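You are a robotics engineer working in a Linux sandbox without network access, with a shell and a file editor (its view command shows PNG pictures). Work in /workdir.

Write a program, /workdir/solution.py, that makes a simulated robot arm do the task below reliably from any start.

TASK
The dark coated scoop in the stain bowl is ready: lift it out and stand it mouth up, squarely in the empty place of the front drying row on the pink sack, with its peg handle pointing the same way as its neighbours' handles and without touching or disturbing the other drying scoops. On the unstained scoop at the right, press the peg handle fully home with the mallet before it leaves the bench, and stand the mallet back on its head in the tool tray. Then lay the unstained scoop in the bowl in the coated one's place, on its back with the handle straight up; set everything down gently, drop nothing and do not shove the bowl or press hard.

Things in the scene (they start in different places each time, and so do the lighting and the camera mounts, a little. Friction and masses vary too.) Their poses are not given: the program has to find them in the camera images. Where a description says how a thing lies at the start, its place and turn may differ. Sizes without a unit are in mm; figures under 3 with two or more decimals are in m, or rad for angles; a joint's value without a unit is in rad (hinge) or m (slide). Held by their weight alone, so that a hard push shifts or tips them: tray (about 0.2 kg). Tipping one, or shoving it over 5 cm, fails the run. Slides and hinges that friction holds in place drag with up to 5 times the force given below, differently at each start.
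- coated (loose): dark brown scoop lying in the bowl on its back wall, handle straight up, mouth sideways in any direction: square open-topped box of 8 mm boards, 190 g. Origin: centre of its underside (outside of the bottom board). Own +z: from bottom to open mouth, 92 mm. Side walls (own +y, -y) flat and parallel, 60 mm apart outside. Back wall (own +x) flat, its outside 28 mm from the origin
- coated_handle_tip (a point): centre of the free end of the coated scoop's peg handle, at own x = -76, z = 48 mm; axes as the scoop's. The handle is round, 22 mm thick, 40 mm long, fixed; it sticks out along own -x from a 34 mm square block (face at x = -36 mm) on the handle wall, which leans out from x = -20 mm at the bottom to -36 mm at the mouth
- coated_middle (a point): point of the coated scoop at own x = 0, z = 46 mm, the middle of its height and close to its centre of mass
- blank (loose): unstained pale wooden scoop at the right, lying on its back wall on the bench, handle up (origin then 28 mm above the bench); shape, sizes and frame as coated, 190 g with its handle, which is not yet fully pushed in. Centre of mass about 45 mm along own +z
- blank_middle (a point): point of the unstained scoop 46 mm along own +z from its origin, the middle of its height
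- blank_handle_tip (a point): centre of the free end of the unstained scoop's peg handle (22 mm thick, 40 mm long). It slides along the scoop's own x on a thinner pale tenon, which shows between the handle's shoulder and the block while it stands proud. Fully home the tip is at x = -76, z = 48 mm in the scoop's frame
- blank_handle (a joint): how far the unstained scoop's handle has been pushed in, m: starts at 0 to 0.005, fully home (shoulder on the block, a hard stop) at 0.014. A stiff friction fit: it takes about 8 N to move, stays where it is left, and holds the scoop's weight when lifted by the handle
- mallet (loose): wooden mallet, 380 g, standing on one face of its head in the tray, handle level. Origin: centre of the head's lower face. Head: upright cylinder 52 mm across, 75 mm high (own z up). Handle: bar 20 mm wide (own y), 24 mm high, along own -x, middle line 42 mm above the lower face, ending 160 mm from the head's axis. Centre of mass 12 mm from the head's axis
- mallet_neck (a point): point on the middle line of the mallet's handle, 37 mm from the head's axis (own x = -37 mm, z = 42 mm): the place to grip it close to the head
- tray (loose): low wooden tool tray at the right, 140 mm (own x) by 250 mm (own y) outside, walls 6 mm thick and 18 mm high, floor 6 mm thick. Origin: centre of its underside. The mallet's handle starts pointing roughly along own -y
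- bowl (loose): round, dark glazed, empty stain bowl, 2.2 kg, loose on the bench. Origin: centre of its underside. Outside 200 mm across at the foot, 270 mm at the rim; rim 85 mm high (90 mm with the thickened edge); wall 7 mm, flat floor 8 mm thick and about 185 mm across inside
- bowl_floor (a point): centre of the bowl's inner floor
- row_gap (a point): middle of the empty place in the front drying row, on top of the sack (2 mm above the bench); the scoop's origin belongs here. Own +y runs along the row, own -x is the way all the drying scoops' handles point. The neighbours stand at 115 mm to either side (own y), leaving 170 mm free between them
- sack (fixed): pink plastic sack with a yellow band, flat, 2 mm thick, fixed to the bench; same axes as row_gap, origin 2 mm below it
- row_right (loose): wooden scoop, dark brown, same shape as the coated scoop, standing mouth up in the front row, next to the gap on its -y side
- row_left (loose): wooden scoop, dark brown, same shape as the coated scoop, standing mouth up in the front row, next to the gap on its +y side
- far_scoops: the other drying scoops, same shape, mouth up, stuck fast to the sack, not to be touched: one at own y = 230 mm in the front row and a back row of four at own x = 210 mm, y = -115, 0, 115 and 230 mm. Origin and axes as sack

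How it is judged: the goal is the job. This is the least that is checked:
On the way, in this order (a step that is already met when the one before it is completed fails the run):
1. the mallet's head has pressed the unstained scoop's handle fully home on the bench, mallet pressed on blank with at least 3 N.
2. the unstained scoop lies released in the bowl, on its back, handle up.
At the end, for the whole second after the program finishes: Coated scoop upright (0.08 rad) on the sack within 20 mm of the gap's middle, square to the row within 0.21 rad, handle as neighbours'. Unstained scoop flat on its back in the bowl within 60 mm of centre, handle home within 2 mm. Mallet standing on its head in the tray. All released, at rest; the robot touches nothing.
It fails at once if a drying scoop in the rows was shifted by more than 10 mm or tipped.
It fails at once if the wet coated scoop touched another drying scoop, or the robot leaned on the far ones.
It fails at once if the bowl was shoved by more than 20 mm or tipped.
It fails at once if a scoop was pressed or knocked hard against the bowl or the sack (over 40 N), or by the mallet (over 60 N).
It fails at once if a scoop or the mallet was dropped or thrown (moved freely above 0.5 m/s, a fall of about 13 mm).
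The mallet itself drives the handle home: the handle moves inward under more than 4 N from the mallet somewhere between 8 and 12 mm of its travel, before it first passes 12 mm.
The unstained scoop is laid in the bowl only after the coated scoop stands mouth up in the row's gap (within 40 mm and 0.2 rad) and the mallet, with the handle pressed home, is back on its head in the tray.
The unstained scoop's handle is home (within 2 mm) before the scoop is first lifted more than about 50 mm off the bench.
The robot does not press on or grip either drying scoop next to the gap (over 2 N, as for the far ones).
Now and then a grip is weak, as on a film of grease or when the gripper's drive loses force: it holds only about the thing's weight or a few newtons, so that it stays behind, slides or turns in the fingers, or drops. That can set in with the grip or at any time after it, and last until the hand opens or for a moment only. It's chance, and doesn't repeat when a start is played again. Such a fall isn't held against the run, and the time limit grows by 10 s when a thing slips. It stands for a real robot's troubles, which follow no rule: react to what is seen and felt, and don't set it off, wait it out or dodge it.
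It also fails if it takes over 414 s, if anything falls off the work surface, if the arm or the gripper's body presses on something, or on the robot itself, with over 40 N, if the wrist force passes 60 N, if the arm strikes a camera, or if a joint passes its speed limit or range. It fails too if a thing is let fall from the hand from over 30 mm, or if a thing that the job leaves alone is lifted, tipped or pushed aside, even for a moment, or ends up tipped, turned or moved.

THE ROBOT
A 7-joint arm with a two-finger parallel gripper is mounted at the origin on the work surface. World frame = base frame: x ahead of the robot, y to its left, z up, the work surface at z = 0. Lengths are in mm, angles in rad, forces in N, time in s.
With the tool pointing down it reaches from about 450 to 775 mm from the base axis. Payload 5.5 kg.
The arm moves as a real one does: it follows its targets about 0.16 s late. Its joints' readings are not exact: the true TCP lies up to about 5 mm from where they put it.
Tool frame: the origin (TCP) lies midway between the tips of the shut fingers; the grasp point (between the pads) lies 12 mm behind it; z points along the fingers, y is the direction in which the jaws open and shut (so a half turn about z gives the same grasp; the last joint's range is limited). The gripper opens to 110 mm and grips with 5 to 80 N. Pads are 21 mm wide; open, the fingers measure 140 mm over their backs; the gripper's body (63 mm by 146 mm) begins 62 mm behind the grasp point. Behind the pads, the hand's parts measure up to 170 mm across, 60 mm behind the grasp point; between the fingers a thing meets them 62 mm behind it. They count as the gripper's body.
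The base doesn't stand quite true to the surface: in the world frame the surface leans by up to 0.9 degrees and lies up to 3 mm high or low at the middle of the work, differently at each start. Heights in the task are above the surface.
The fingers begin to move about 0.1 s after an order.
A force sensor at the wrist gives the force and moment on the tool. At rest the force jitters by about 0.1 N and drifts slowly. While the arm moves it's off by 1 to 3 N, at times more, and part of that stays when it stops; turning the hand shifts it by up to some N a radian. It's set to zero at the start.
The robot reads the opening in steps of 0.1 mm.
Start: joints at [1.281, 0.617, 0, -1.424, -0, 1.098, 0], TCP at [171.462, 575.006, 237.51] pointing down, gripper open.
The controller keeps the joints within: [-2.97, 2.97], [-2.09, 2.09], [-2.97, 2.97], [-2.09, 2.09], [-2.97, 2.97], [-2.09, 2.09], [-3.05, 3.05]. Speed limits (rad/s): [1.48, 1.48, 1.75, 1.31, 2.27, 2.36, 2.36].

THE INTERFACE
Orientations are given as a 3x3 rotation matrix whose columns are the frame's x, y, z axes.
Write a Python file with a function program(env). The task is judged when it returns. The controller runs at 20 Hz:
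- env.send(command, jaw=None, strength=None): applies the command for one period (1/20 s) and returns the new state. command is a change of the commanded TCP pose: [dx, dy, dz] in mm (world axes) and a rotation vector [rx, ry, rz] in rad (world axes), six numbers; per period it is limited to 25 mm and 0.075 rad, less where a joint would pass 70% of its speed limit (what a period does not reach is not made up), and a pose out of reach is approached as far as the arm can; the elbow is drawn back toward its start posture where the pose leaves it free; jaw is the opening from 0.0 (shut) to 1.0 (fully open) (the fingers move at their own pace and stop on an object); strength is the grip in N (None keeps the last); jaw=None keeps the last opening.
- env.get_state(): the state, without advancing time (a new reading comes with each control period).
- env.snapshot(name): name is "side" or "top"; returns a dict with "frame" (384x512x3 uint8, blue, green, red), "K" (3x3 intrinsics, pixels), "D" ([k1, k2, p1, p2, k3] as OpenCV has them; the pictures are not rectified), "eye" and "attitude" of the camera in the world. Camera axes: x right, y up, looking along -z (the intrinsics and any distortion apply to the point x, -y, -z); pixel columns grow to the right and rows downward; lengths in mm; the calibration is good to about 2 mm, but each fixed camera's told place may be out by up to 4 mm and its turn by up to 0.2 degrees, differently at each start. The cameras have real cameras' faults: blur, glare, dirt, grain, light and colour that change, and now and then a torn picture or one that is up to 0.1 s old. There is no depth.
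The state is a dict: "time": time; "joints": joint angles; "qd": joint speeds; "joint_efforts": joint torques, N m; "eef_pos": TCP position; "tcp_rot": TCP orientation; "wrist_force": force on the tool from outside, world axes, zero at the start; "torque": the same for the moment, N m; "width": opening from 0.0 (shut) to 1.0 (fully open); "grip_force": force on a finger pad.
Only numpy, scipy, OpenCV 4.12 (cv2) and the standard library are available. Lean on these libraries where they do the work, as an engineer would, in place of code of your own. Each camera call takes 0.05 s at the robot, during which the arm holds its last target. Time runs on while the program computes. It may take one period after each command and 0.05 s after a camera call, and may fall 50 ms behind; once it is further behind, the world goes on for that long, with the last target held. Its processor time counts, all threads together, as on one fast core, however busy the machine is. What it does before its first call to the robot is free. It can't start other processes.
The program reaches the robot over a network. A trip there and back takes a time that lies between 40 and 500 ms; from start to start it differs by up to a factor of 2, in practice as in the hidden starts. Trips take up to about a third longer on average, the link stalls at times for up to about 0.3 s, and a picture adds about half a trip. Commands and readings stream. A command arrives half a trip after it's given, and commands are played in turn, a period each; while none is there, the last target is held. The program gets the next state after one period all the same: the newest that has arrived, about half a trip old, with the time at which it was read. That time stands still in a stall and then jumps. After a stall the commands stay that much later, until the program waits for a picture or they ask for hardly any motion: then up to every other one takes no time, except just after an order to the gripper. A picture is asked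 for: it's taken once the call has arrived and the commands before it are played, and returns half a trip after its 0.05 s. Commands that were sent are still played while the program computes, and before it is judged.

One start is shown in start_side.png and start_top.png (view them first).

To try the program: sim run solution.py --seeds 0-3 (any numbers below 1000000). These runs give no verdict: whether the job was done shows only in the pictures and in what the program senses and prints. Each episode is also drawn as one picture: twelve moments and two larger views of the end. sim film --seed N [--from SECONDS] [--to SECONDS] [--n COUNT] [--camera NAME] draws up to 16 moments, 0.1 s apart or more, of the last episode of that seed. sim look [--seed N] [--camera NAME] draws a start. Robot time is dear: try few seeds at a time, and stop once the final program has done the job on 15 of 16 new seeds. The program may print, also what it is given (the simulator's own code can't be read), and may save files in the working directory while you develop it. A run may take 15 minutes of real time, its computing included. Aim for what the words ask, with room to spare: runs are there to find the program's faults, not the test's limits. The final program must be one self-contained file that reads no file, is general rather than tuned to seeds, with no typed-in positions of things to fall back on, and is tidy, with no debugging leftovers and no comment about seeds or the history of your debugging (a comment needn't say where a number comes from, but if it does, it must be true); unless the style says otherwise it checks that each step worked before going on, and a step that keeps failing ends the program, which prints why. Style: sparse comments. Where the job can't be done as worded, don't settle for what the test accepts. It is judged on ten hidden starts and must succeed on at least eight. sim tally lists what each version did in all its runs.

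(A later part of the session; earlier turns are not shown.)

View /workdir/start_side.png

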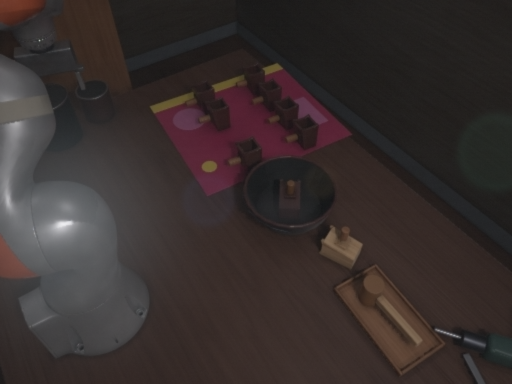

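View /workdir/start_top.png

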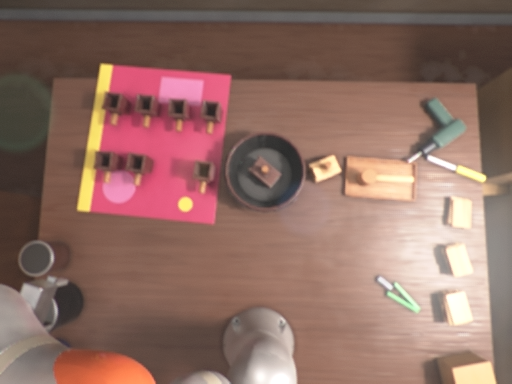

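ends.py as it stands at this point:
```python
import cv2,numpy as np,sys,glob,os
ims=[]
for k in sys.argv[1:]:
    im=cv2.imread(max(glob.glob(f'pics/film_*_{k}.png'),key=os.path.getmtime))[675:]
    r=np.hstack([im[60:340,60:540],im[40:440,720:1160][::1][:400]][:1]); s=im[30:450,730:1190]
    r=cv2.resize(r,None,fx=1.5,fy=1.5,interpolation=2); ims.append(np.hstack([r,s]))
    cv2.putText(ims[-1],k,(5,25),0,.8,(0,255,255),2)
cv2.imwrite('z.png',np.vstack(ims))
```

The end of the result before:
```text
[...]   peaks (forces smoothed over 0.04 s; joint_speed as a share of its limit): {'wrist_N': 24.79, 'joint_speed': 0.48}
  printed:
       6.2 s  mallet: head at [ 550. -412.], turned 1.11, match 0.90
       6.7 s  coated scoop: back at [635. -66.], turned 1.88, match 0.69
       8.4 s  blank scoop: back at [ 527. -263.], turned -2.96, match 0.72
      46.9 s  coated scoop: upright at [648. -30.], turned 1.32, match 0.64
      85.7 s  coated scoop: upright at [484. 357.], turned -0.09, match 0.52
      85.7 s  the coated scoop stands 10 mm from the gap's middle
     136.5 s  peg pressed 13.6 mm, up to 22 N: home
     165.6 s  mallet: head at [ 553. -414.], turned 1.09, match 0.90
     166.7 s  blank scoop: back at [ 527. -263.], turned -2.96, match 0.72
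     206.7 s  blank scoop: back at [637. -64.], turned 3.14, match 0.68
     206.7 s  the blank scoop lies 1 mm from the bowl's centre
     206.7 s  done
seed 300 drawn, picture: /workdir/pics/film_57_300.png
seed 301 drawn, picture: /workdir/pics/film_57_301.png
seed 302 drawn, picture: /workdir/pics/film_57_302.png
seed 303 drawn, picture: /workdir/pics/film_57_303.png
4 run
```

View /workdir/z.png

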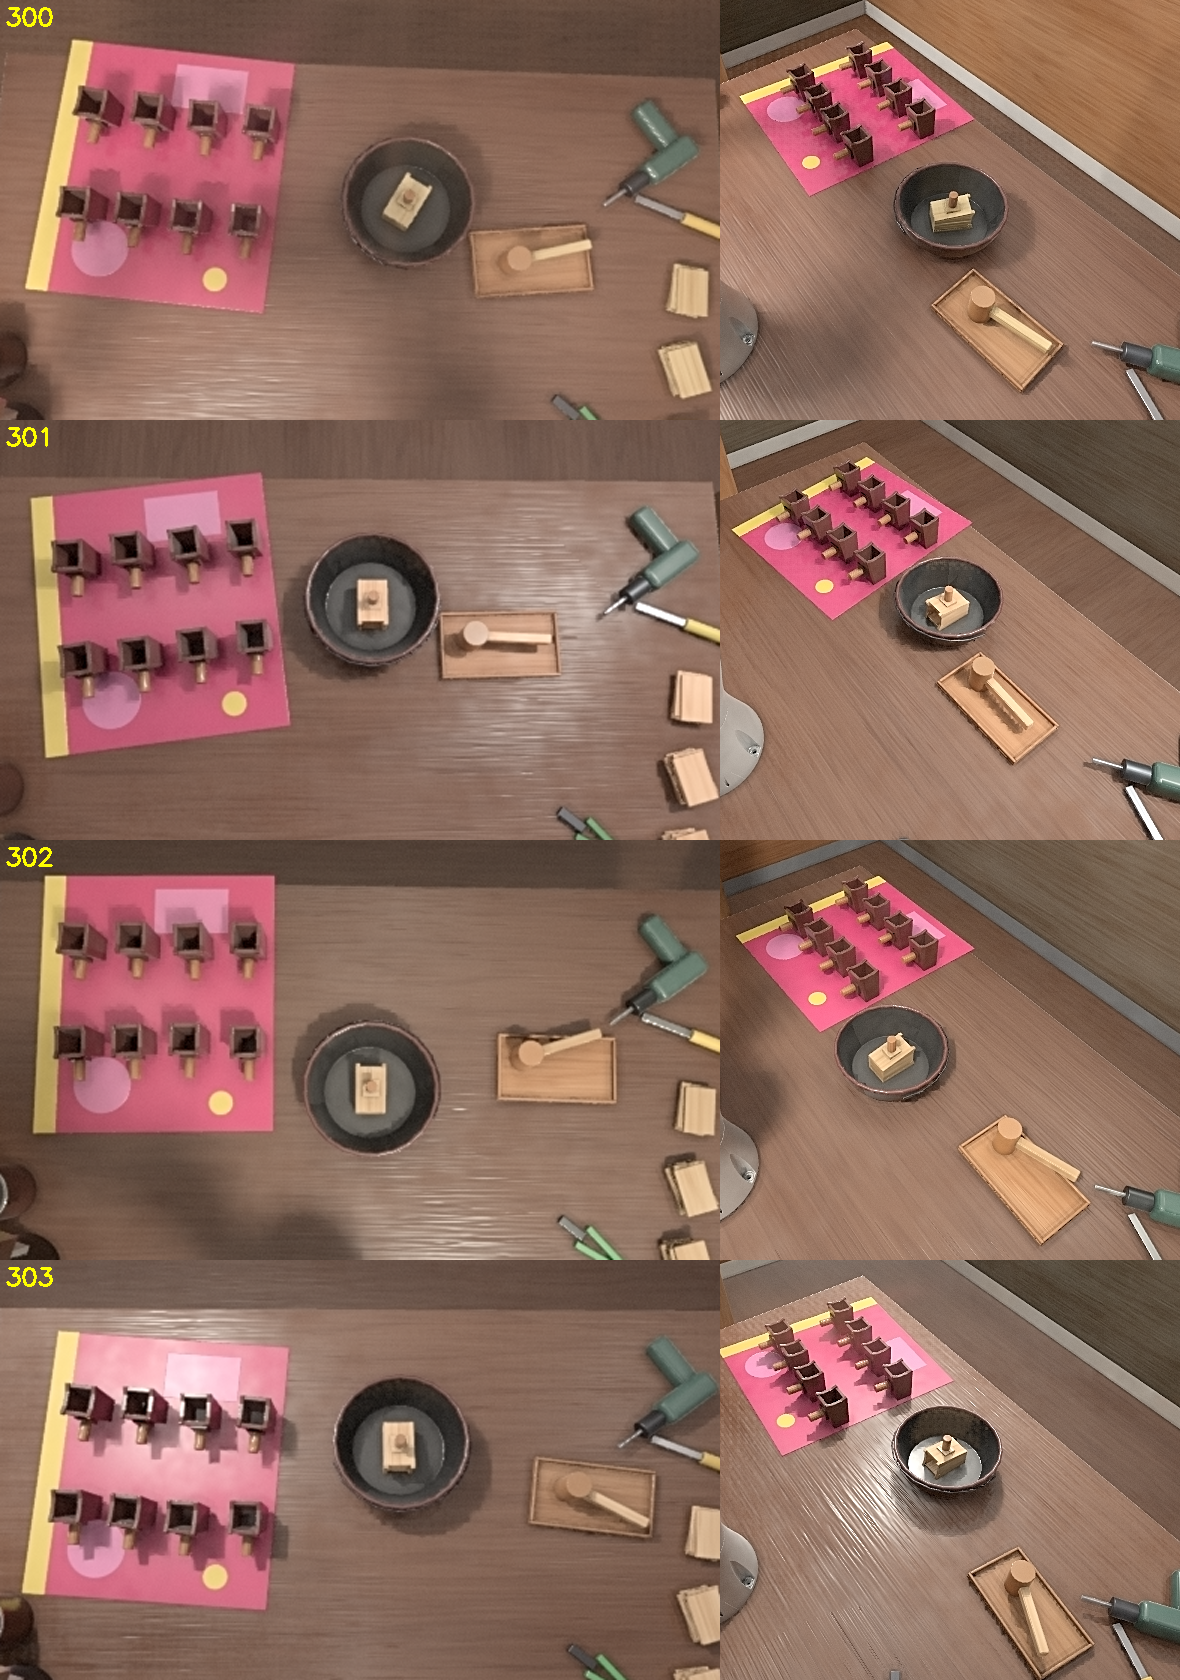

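```bash
cd /workdir; sim run solution.py --seeds 304-307 | grep -v "at \[" ; python3 ends.py 304 305 306 307
```

View /workdir/z.png

```text
seed 304: ran (197.59 s, 10.26 s of it while the program computed)
  peaks (forces smoothed over 0.04 s; joint_speed as a share of its limit): {'wrist_N': 21.37, 'joint_speed': 0.52}
  printed:
      83.0 s  the coated scoop stands 8 mm from the gap's middle
     128.1 s  peg pressed 11.9 mm, up to 23 N: home
     196.2 s  the blank scoop lies 2 mm from the bowl's centre
     196.2 s  done
seed 305: ran (205.98 s, 10.68 s of it while the program computed)
  peaks (forces smoothed over 0.04 s; joint_speed as a share of its limit): {'wrist_N': 24.1, 'joint_speed': 0.51}
  printed:
      85.8 s  the coated scoop stands 6 mm from the gap's middle
      99.0 s  the hold is weak, gripping anew
     136.7 s  peg pressed 13.0 mm, up to 23 N: home
     204.5 s  the blank scoop lies 1 mm from the bowl's centre
     204.5 s  done
seed 306: ran (199.56 s, 10.04 s of it while the program computed)
  peaks (forces smoothed over 0.04 s; joint_speed as a share of its limit): {'wrist_N': 21.75, 'joint_speed': 0.58}
  printed:
      79.8 s  the coated scoop stands 10 mm from the gap's middle
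     129.5 s  peg pressed 13.5 mm, up to 21 N: home
     198.0 s  the blank scoop lies 2 mm from the bowl's centre
     198.0 s  done
seed 307: ran (204.44 s, 10.44 s of it while the program computed)
  peaks (forces smoothed over 0.04 s; joint_speed as a share of its limit): {'wrist_N': 18.14, 'joint_speed': 0.48}
  printed:
      85.1 s  the coated scoop stands 10 mm from the gap's middle
     134.3 s  peg pressed 13.7 mm, up to 22 N: home
     203.0 s  the blank scoop lies 3 mm from the bowl's centre
     203.0 s  done
seed 304 drawn, picture: /workdir/pics/film_61_304.png
seed 305 drawn, picture: /workdir/pics/film_61_305.png
seed 306 drawn, picture: /workdir/pics/film_61_306.png
seed 307 drawn, picture: /workdir/pics/film_61_307.png
4 run
```

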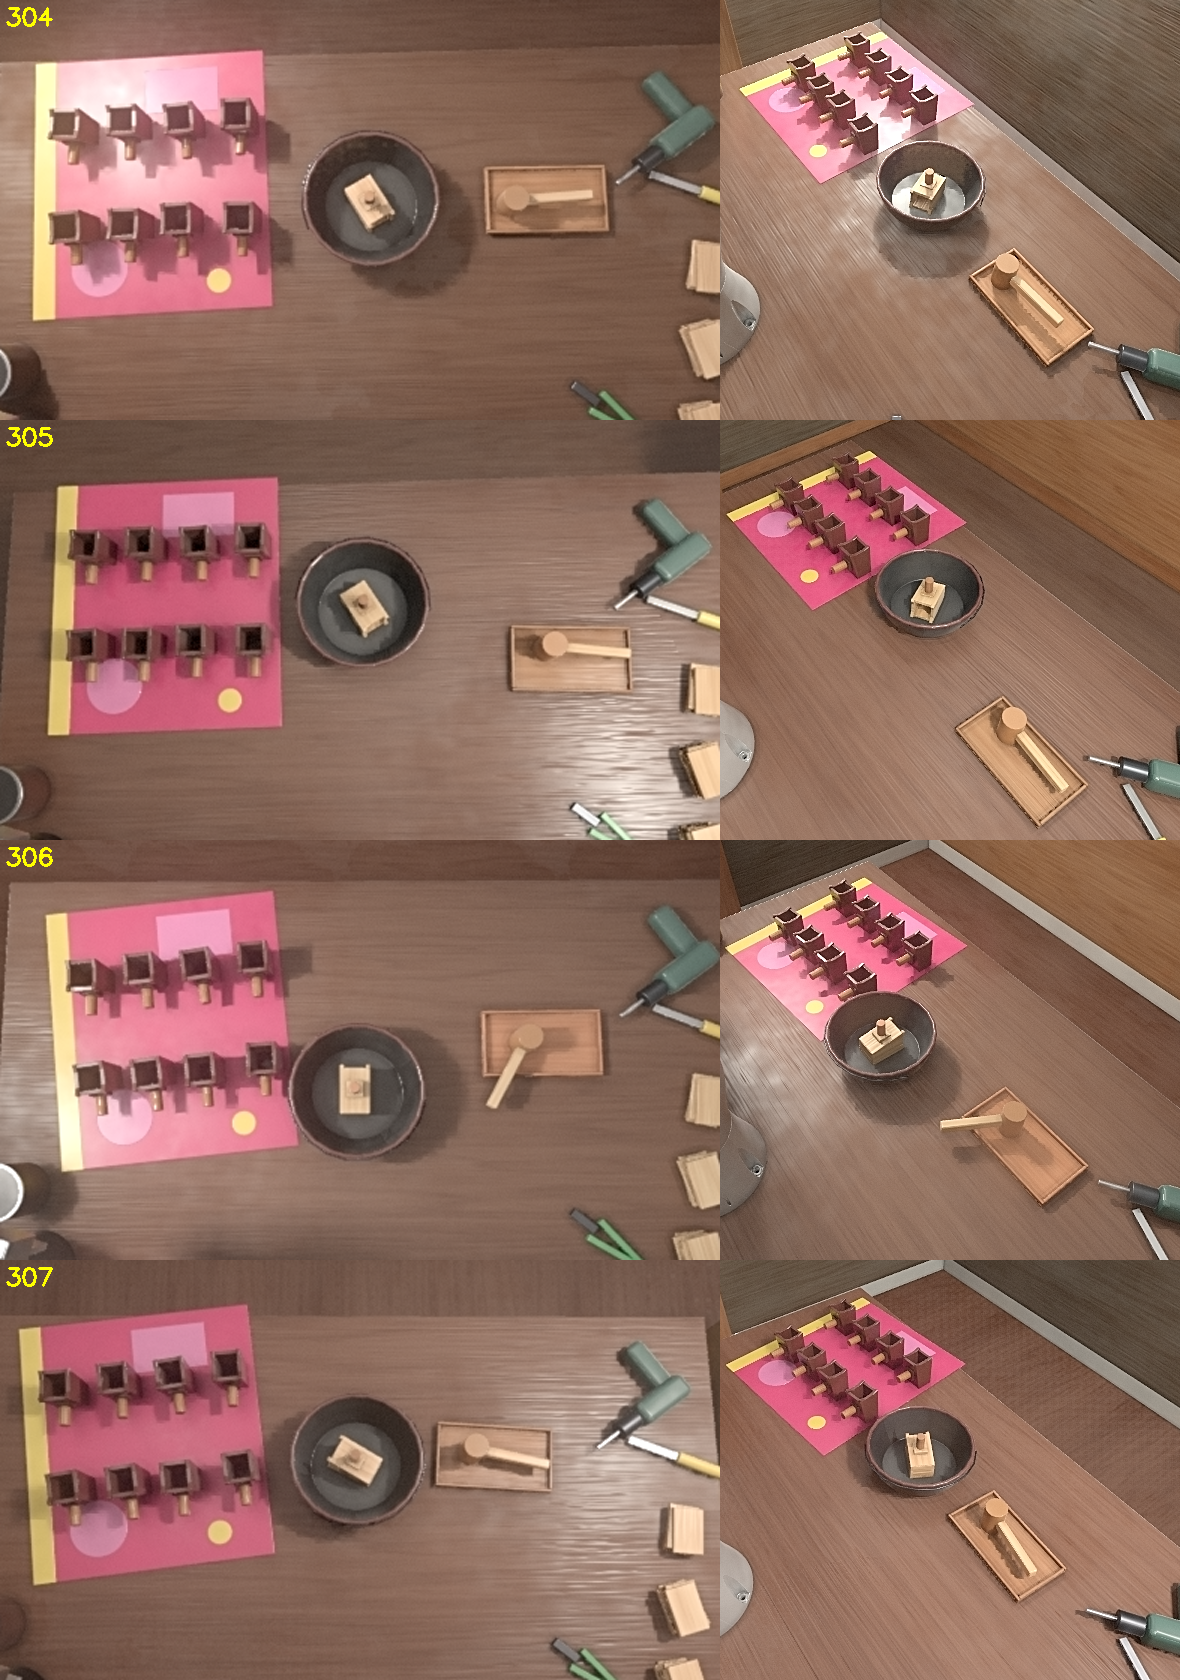

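```bash
cd /workdir && md5sum solution.py && sim run solution.py --seeds 308-311 | grep -v "at \["; python3 ends.py 308 309 310 311
```

```text
c0599365fb9aaf2342dece1a90c2744d  solution.py
seed 308: ran (258.77 s, 12.95 s of it while the program computed)
  peaks (forces smoothed over 0.04 s; joint_speed as a share of its limit): {'wrist_N': 22.05, 'joint_speed': 0.52}
  printed:
     136.1 s  the coated scoop stands 3 mm from the gap's middle
     182.5 s  peg pressed 11.2 mm, up to 25 N: home
     257.2 s  the blank scoop lies 3 mm from the bowl's centre
     257.2 s  done
seed 309: ran (231.56 s, 12.32 s of it while the program computed)
  peaks (forces smoothed over 0.04 s; joint_speed as a share of its limit): {'wrist_N': 20.26, 'joint_speed': 0.56}
  printed:
     119.6 s  the coated scoop stands 4 mm from the gap's middle
     159.0 s  peg pressed 9.3 mm, up to 22 N: home
     230.1 s  the blank scoop lies 3 mm from the bowl's centre
     230.1 s  done
seed 310: ran (253.42 s, 11.29 s of it while the program computed)
  peaks (forces smoothed over 0.04 s; joint_speed as a share of its limit): {'wrist_N': 23.42, 'joint_speed': 0.48}
  printed:
     135.4 s  the coated scoop stands 7 mm from the gap's middle
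     176.3 s  peg pressed 10.3 mm, up to 25 N: home
     251.9 s  the blank scoop lies 3 mm from the bowl's centre
     251.9 s  done
seed 311: ran (258.09 s, 12.16 s of it while the program computed)
  peaks (forces smoothed over 0.04 s; joint_speed as a share of its limit): {'wrist_N': 21.5, 'joint_speed': 0.51}
  printed:
      65.5 s  the hold is weak, gripping anew
     141.3 s  the coated scoop stands 4 mm from the gap's middle
     184.8 s  peg pressed 11.3 mm, up to 25 N: home
     256.6 s  the blank scoop lies 2 mm from the bowl's centre
     256.6 s  done
seed 308 drawn, picture: /workdir/pics/film_65_308.png
seed 309 drawn, picture: /workdir/pics/film_65_309.png
seed 310 drawn, picture: /workdir/pics/film_65_310.png
seed 311 drawn, picture: /workdir/pics/film_65_311.png
4 run
```

View /workdir/z.png

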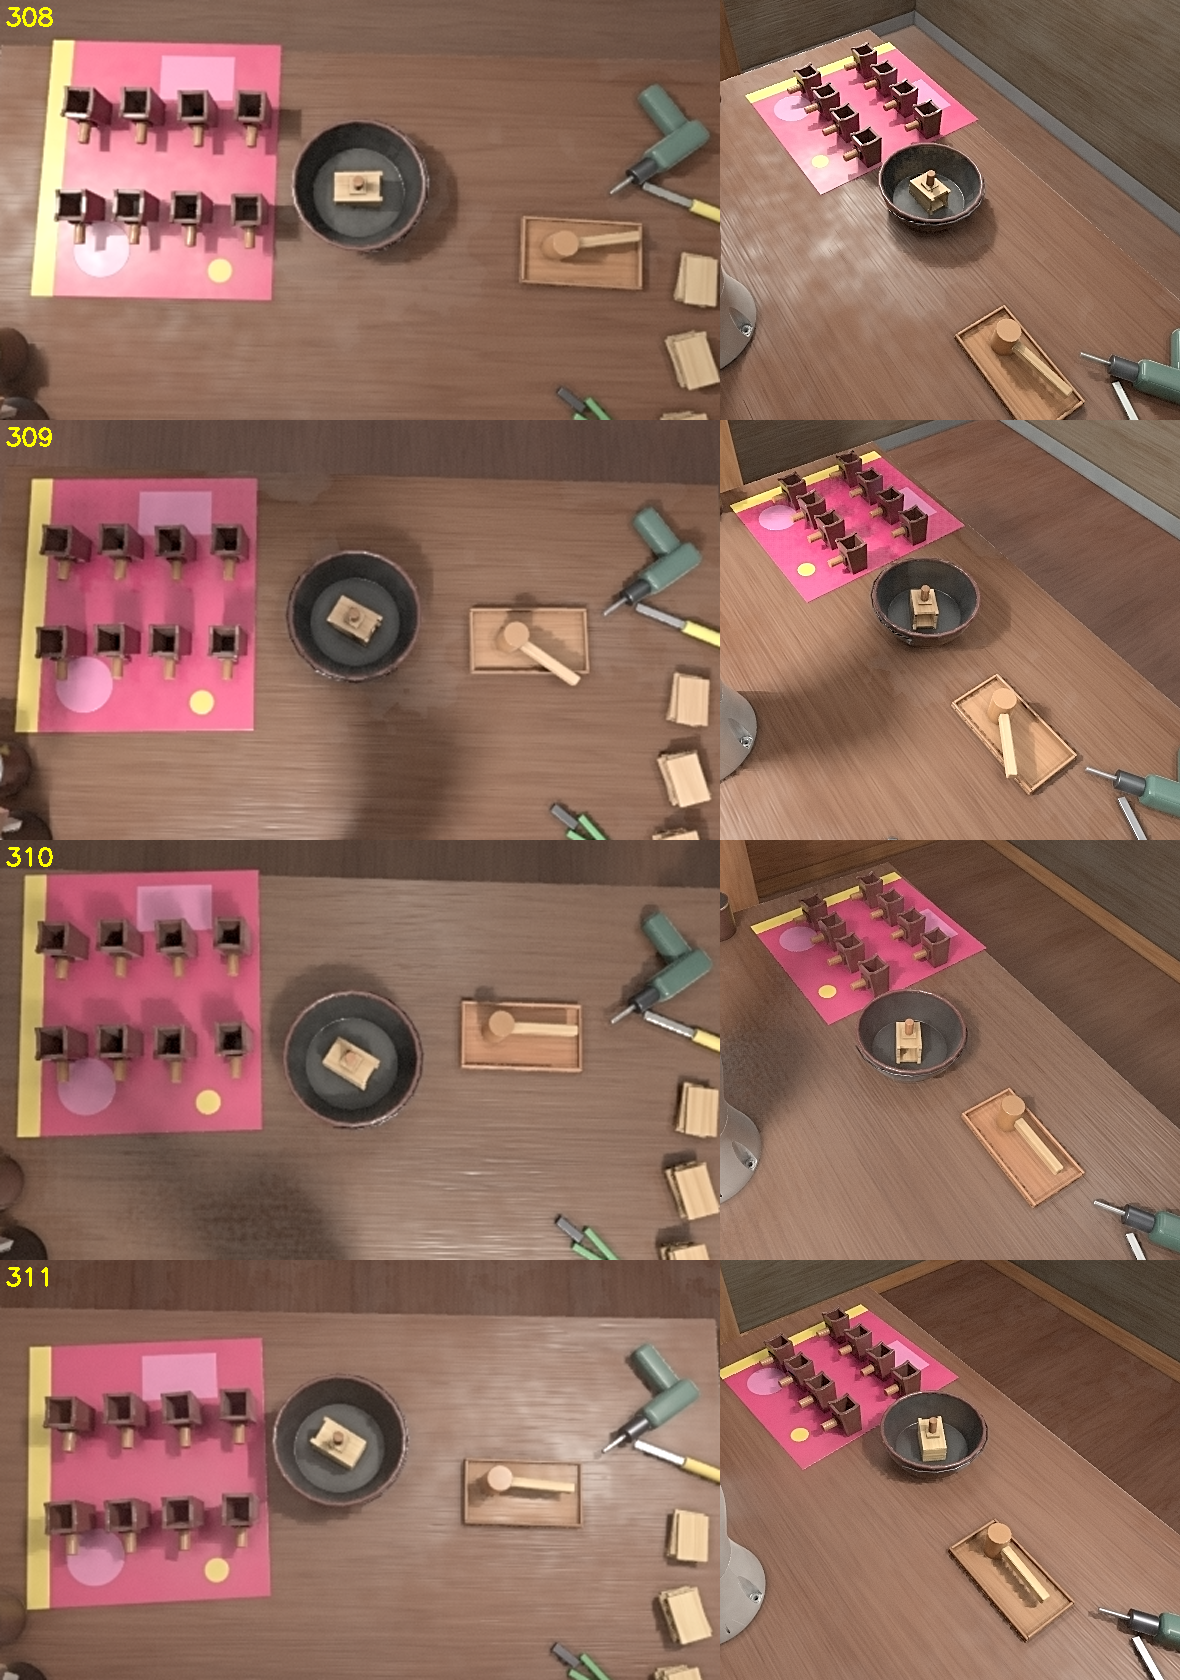

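```bash
cd /workdir && sim run solution.py --seeds 312-315 | grep -v "at \["; python3 ends.py 312 313 314 315
```

```text
seed 312: ran (268.12 s, 11.78 s of it while the program computed)
  peaks (forces smoothed over 0.04 s; joint_speed as a share of its limit): {'wrist_N': 24.07, 'joint_speed': 0.48}
  printed:
     141.1 s  the coated scoop stands 5 mm from the gap's middle
     188.6 s  peg pressed 11.8 mm, up to 27 N: home
     266.6 s  the blank scoop lies 0 mm from the bowl's centre
     266.6 s  done
seed 313: ran (261.99 s, 13.33 s of it while the program computed)
  peaks (forces smoothed over 0.04 s; joint_speed as a share of its limit): {'wrist_N': 24.14, 'joint_speed': 0.46}
  printed:
     136.1 s  the coated scoop stands 4 mm from the gap's middle
     183.0 s  peg pressed 12.0 mm, up to 24 N: home
     260.4 s  the blank scoop lies 2 mm from the bowl's centre
     260.4 s  done
seed 314: ran (201.97 s, 10.47 s of it while the program computed)
  peaks (forces smoothed over 0.04 s; joint_speed as a share of its limit): {'wrist_N': 22.89, 'joint_speed': 0.52}
  printed:
      87.7 s  the coated scoop stands 6 mm from the gap's middle
     132.4 s  peg pressed 11.5 mm, up to 24 N: home
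     200.5 s  the blank scoop lies 3 mm from the bowl's centre
     200.5 s  done
seed 315: ran (226.07 s, 12.32 s of it while the program computed)
  peaks (forces smoothed over 0.04 s; joint_speed as a share of its limit): {'wrist_N': 21.7, 'joint_speed': 0.6}
  printed:
     123.2 s  the coated scoop stands 4 mm from the gap's middle
     160.3 s  peg pressed 10.1 mm, up to 22 N: home
     224.6 s  the blank scoop lies 1 mm from the bowl's centre
     224.6 s  done
seed 312 drawn, picture: /workdir/pics/film_69_312.png
seed 313 drawn, picture: /workdir/pics/film_69_313.png
seed 314 drawn, picture: /workdir/pics/film_69_314.png
seed 315 drawn, picture: /workdir/pics/film_69_315.png
4 run
```

View /workdir/z.png

```bash
cd /workdir && md5sum solution.py; sim tally; wc -l solution.py; grep -n "^import\|^from\|open(\|#" solution.py
```

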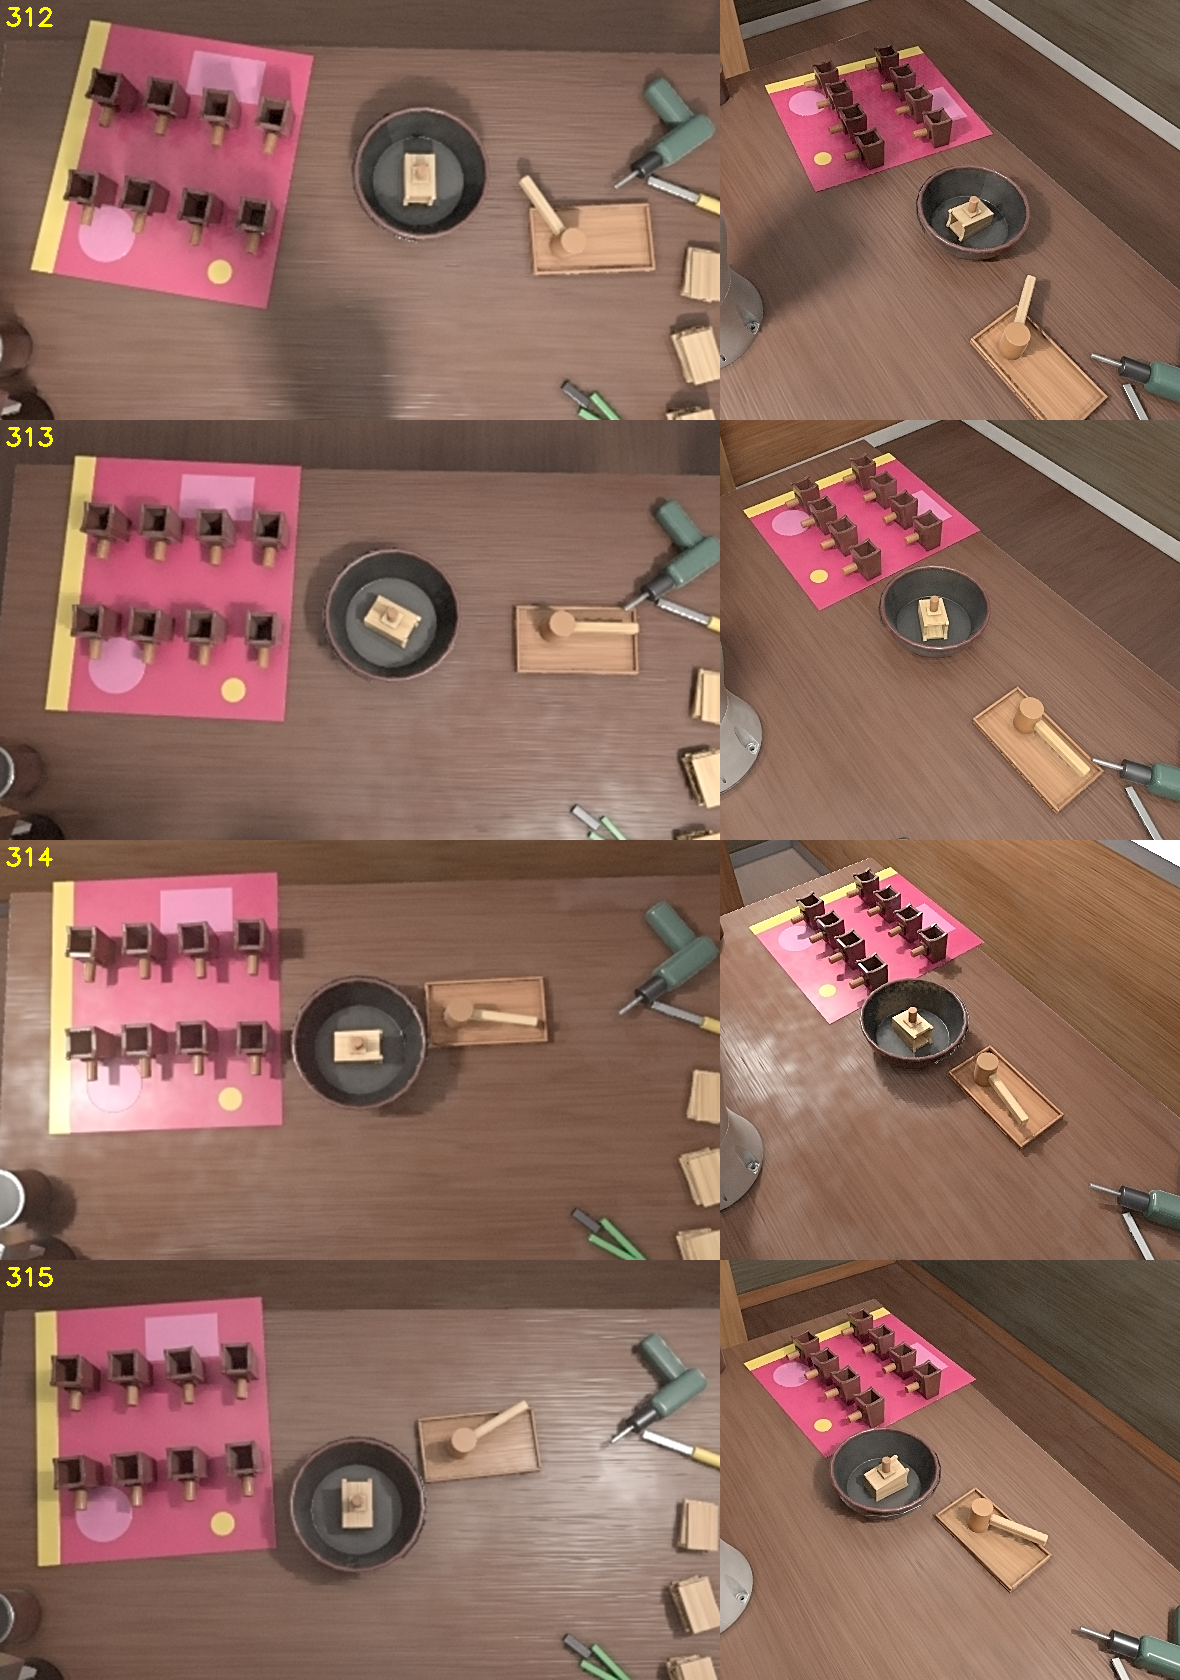

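```text
c0599365fb9aaf2342dece1a90c2744d  solution.py
versions 1-4: 10 runs
version 5, dev.py: 1 runs, on seeds 0; peak wrist force 30 N, highest fall 1 mm, largest shift of a thing to be left alone 0 mm
version 6, dev.py: 4 runs, on seeds 0-3; peak wrist force 60 N, highest fall 0 mm, largest shift of a thing to be left alone 0 mm
version 7, dev.py: 4 runs, on seeds 4-7; peak wrist force 25 N, highest fall 0 mm, largest shift of a thing to be left alone 0 mm
version 8, dev.py: 4 runs, on seeds 0-3; peak wrist force 24 N, highest fall 93 mm, largest shift of a thing to be left alone 3 mm
version 9, dev.py: 4 runs, on seeds 4-7; peak wrist force 24 N, highest fall 91 mm, largest shift of a thing to be left alone 0 mm
version 10, solution.py: 12 runs, on seeds 100-111; peak wrist force 25 N, highest fall 0 mm, largest shift of a thing to be left alone 0 mm
version 11, dev.py: 1 runs, on seeds 109; peak wrist force 23 N, highest fall 0 mm, largest shift of a thing to be left alone 0 mm
version 12, solution.py: 8 runs, on seeds 200-207; peak wrist force 24 N, highest fall 0 mm, largest shift of a thing to be left alone 0 mm
version 13, solution.py: 1 runs, on seeds 204; peak wrist force 23 N, highest fall 0 mm, largest shift of a thing to be left alone 0 mm
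version 14, dev.py: 3 runs, on seeds 0-2; peak wrist force 16 N, highest fall 112 mm, largest shift of a thing to be left alone 0 mm
version 15, dev.py: 1 runs, on seeds 1; peak wrist force 17 N, highest fall 80 mm, largest shift of a thing to be left alone 0 mm
version 16, solution.py as it stands: 16 runs, on seeds 300-315; peak wrist force 25 N, highest fall 0 mm, largest shift of a thing to be left alone 0 mm
992 solution.py
5:from collections import namedtuple
6:from functools import lru_cache
8:import cv2
9:import numpy as np
10:from scipy.optimize import minimize
11:from scipy.spatial import ConvexHull
12:from scipy.spatial.transform import Rotation
18:STEEPEST = 1.06  # the hand's greatest lean
20:CRUISE = 200.0  # TCP height at which the empty hand clears everything
21:SAG = 35.0  # room left under a held thing, which may have slid in the fingers
22:WORKSPACE = (560, 0), (260, 700)  # centre and half size of the areas searched
35:# ---------------------------------------------------------------- geometry
107:# ---------------------------------------------------------------- models of the things
168:# rests: the ways it can lie; stops: those used to regrasp it in the bowl; firm, light: grip forces to carry it
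169:# and to set it down; slack: how far below its place to feel for the surface.
194:        # Fallen on its side, it is taken across the back and handle walls, clear of the peg.
200:    # Off-centre places in the bowl leave a leaning hand clear of the rim.
219:PROUD = 11.5  # how far the blank's peg stands out at the start, give or take 2.5
230:# ---------------------------------------------------------------- vision
246:        # Edge direction as a double-angle vector, so that contrast and its sign do not matter.
431:# ---------------------------------------------------------------- the arm
635:            # Well above its place, a light touch is only a corner of a thing that has turned in the fingers.
666:# ---------------------------------------------------------------- the job
675:        self.free_travel = 7.0  # safely less than the least travel the peg has
727:            # A wide search tells where the thing is; how it lies takes a close one.
752:        # Only part of the cameras' disagreement carries over from one place to another.
840:            # Pass in front of the neighbours rather than over them.
868:        # The jaws centre what they hold, so an error seen along them lies between the cameras and the arm.
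923:        # With the peg under its centre of mass the mallet can stand there while the hand grips anew.
```

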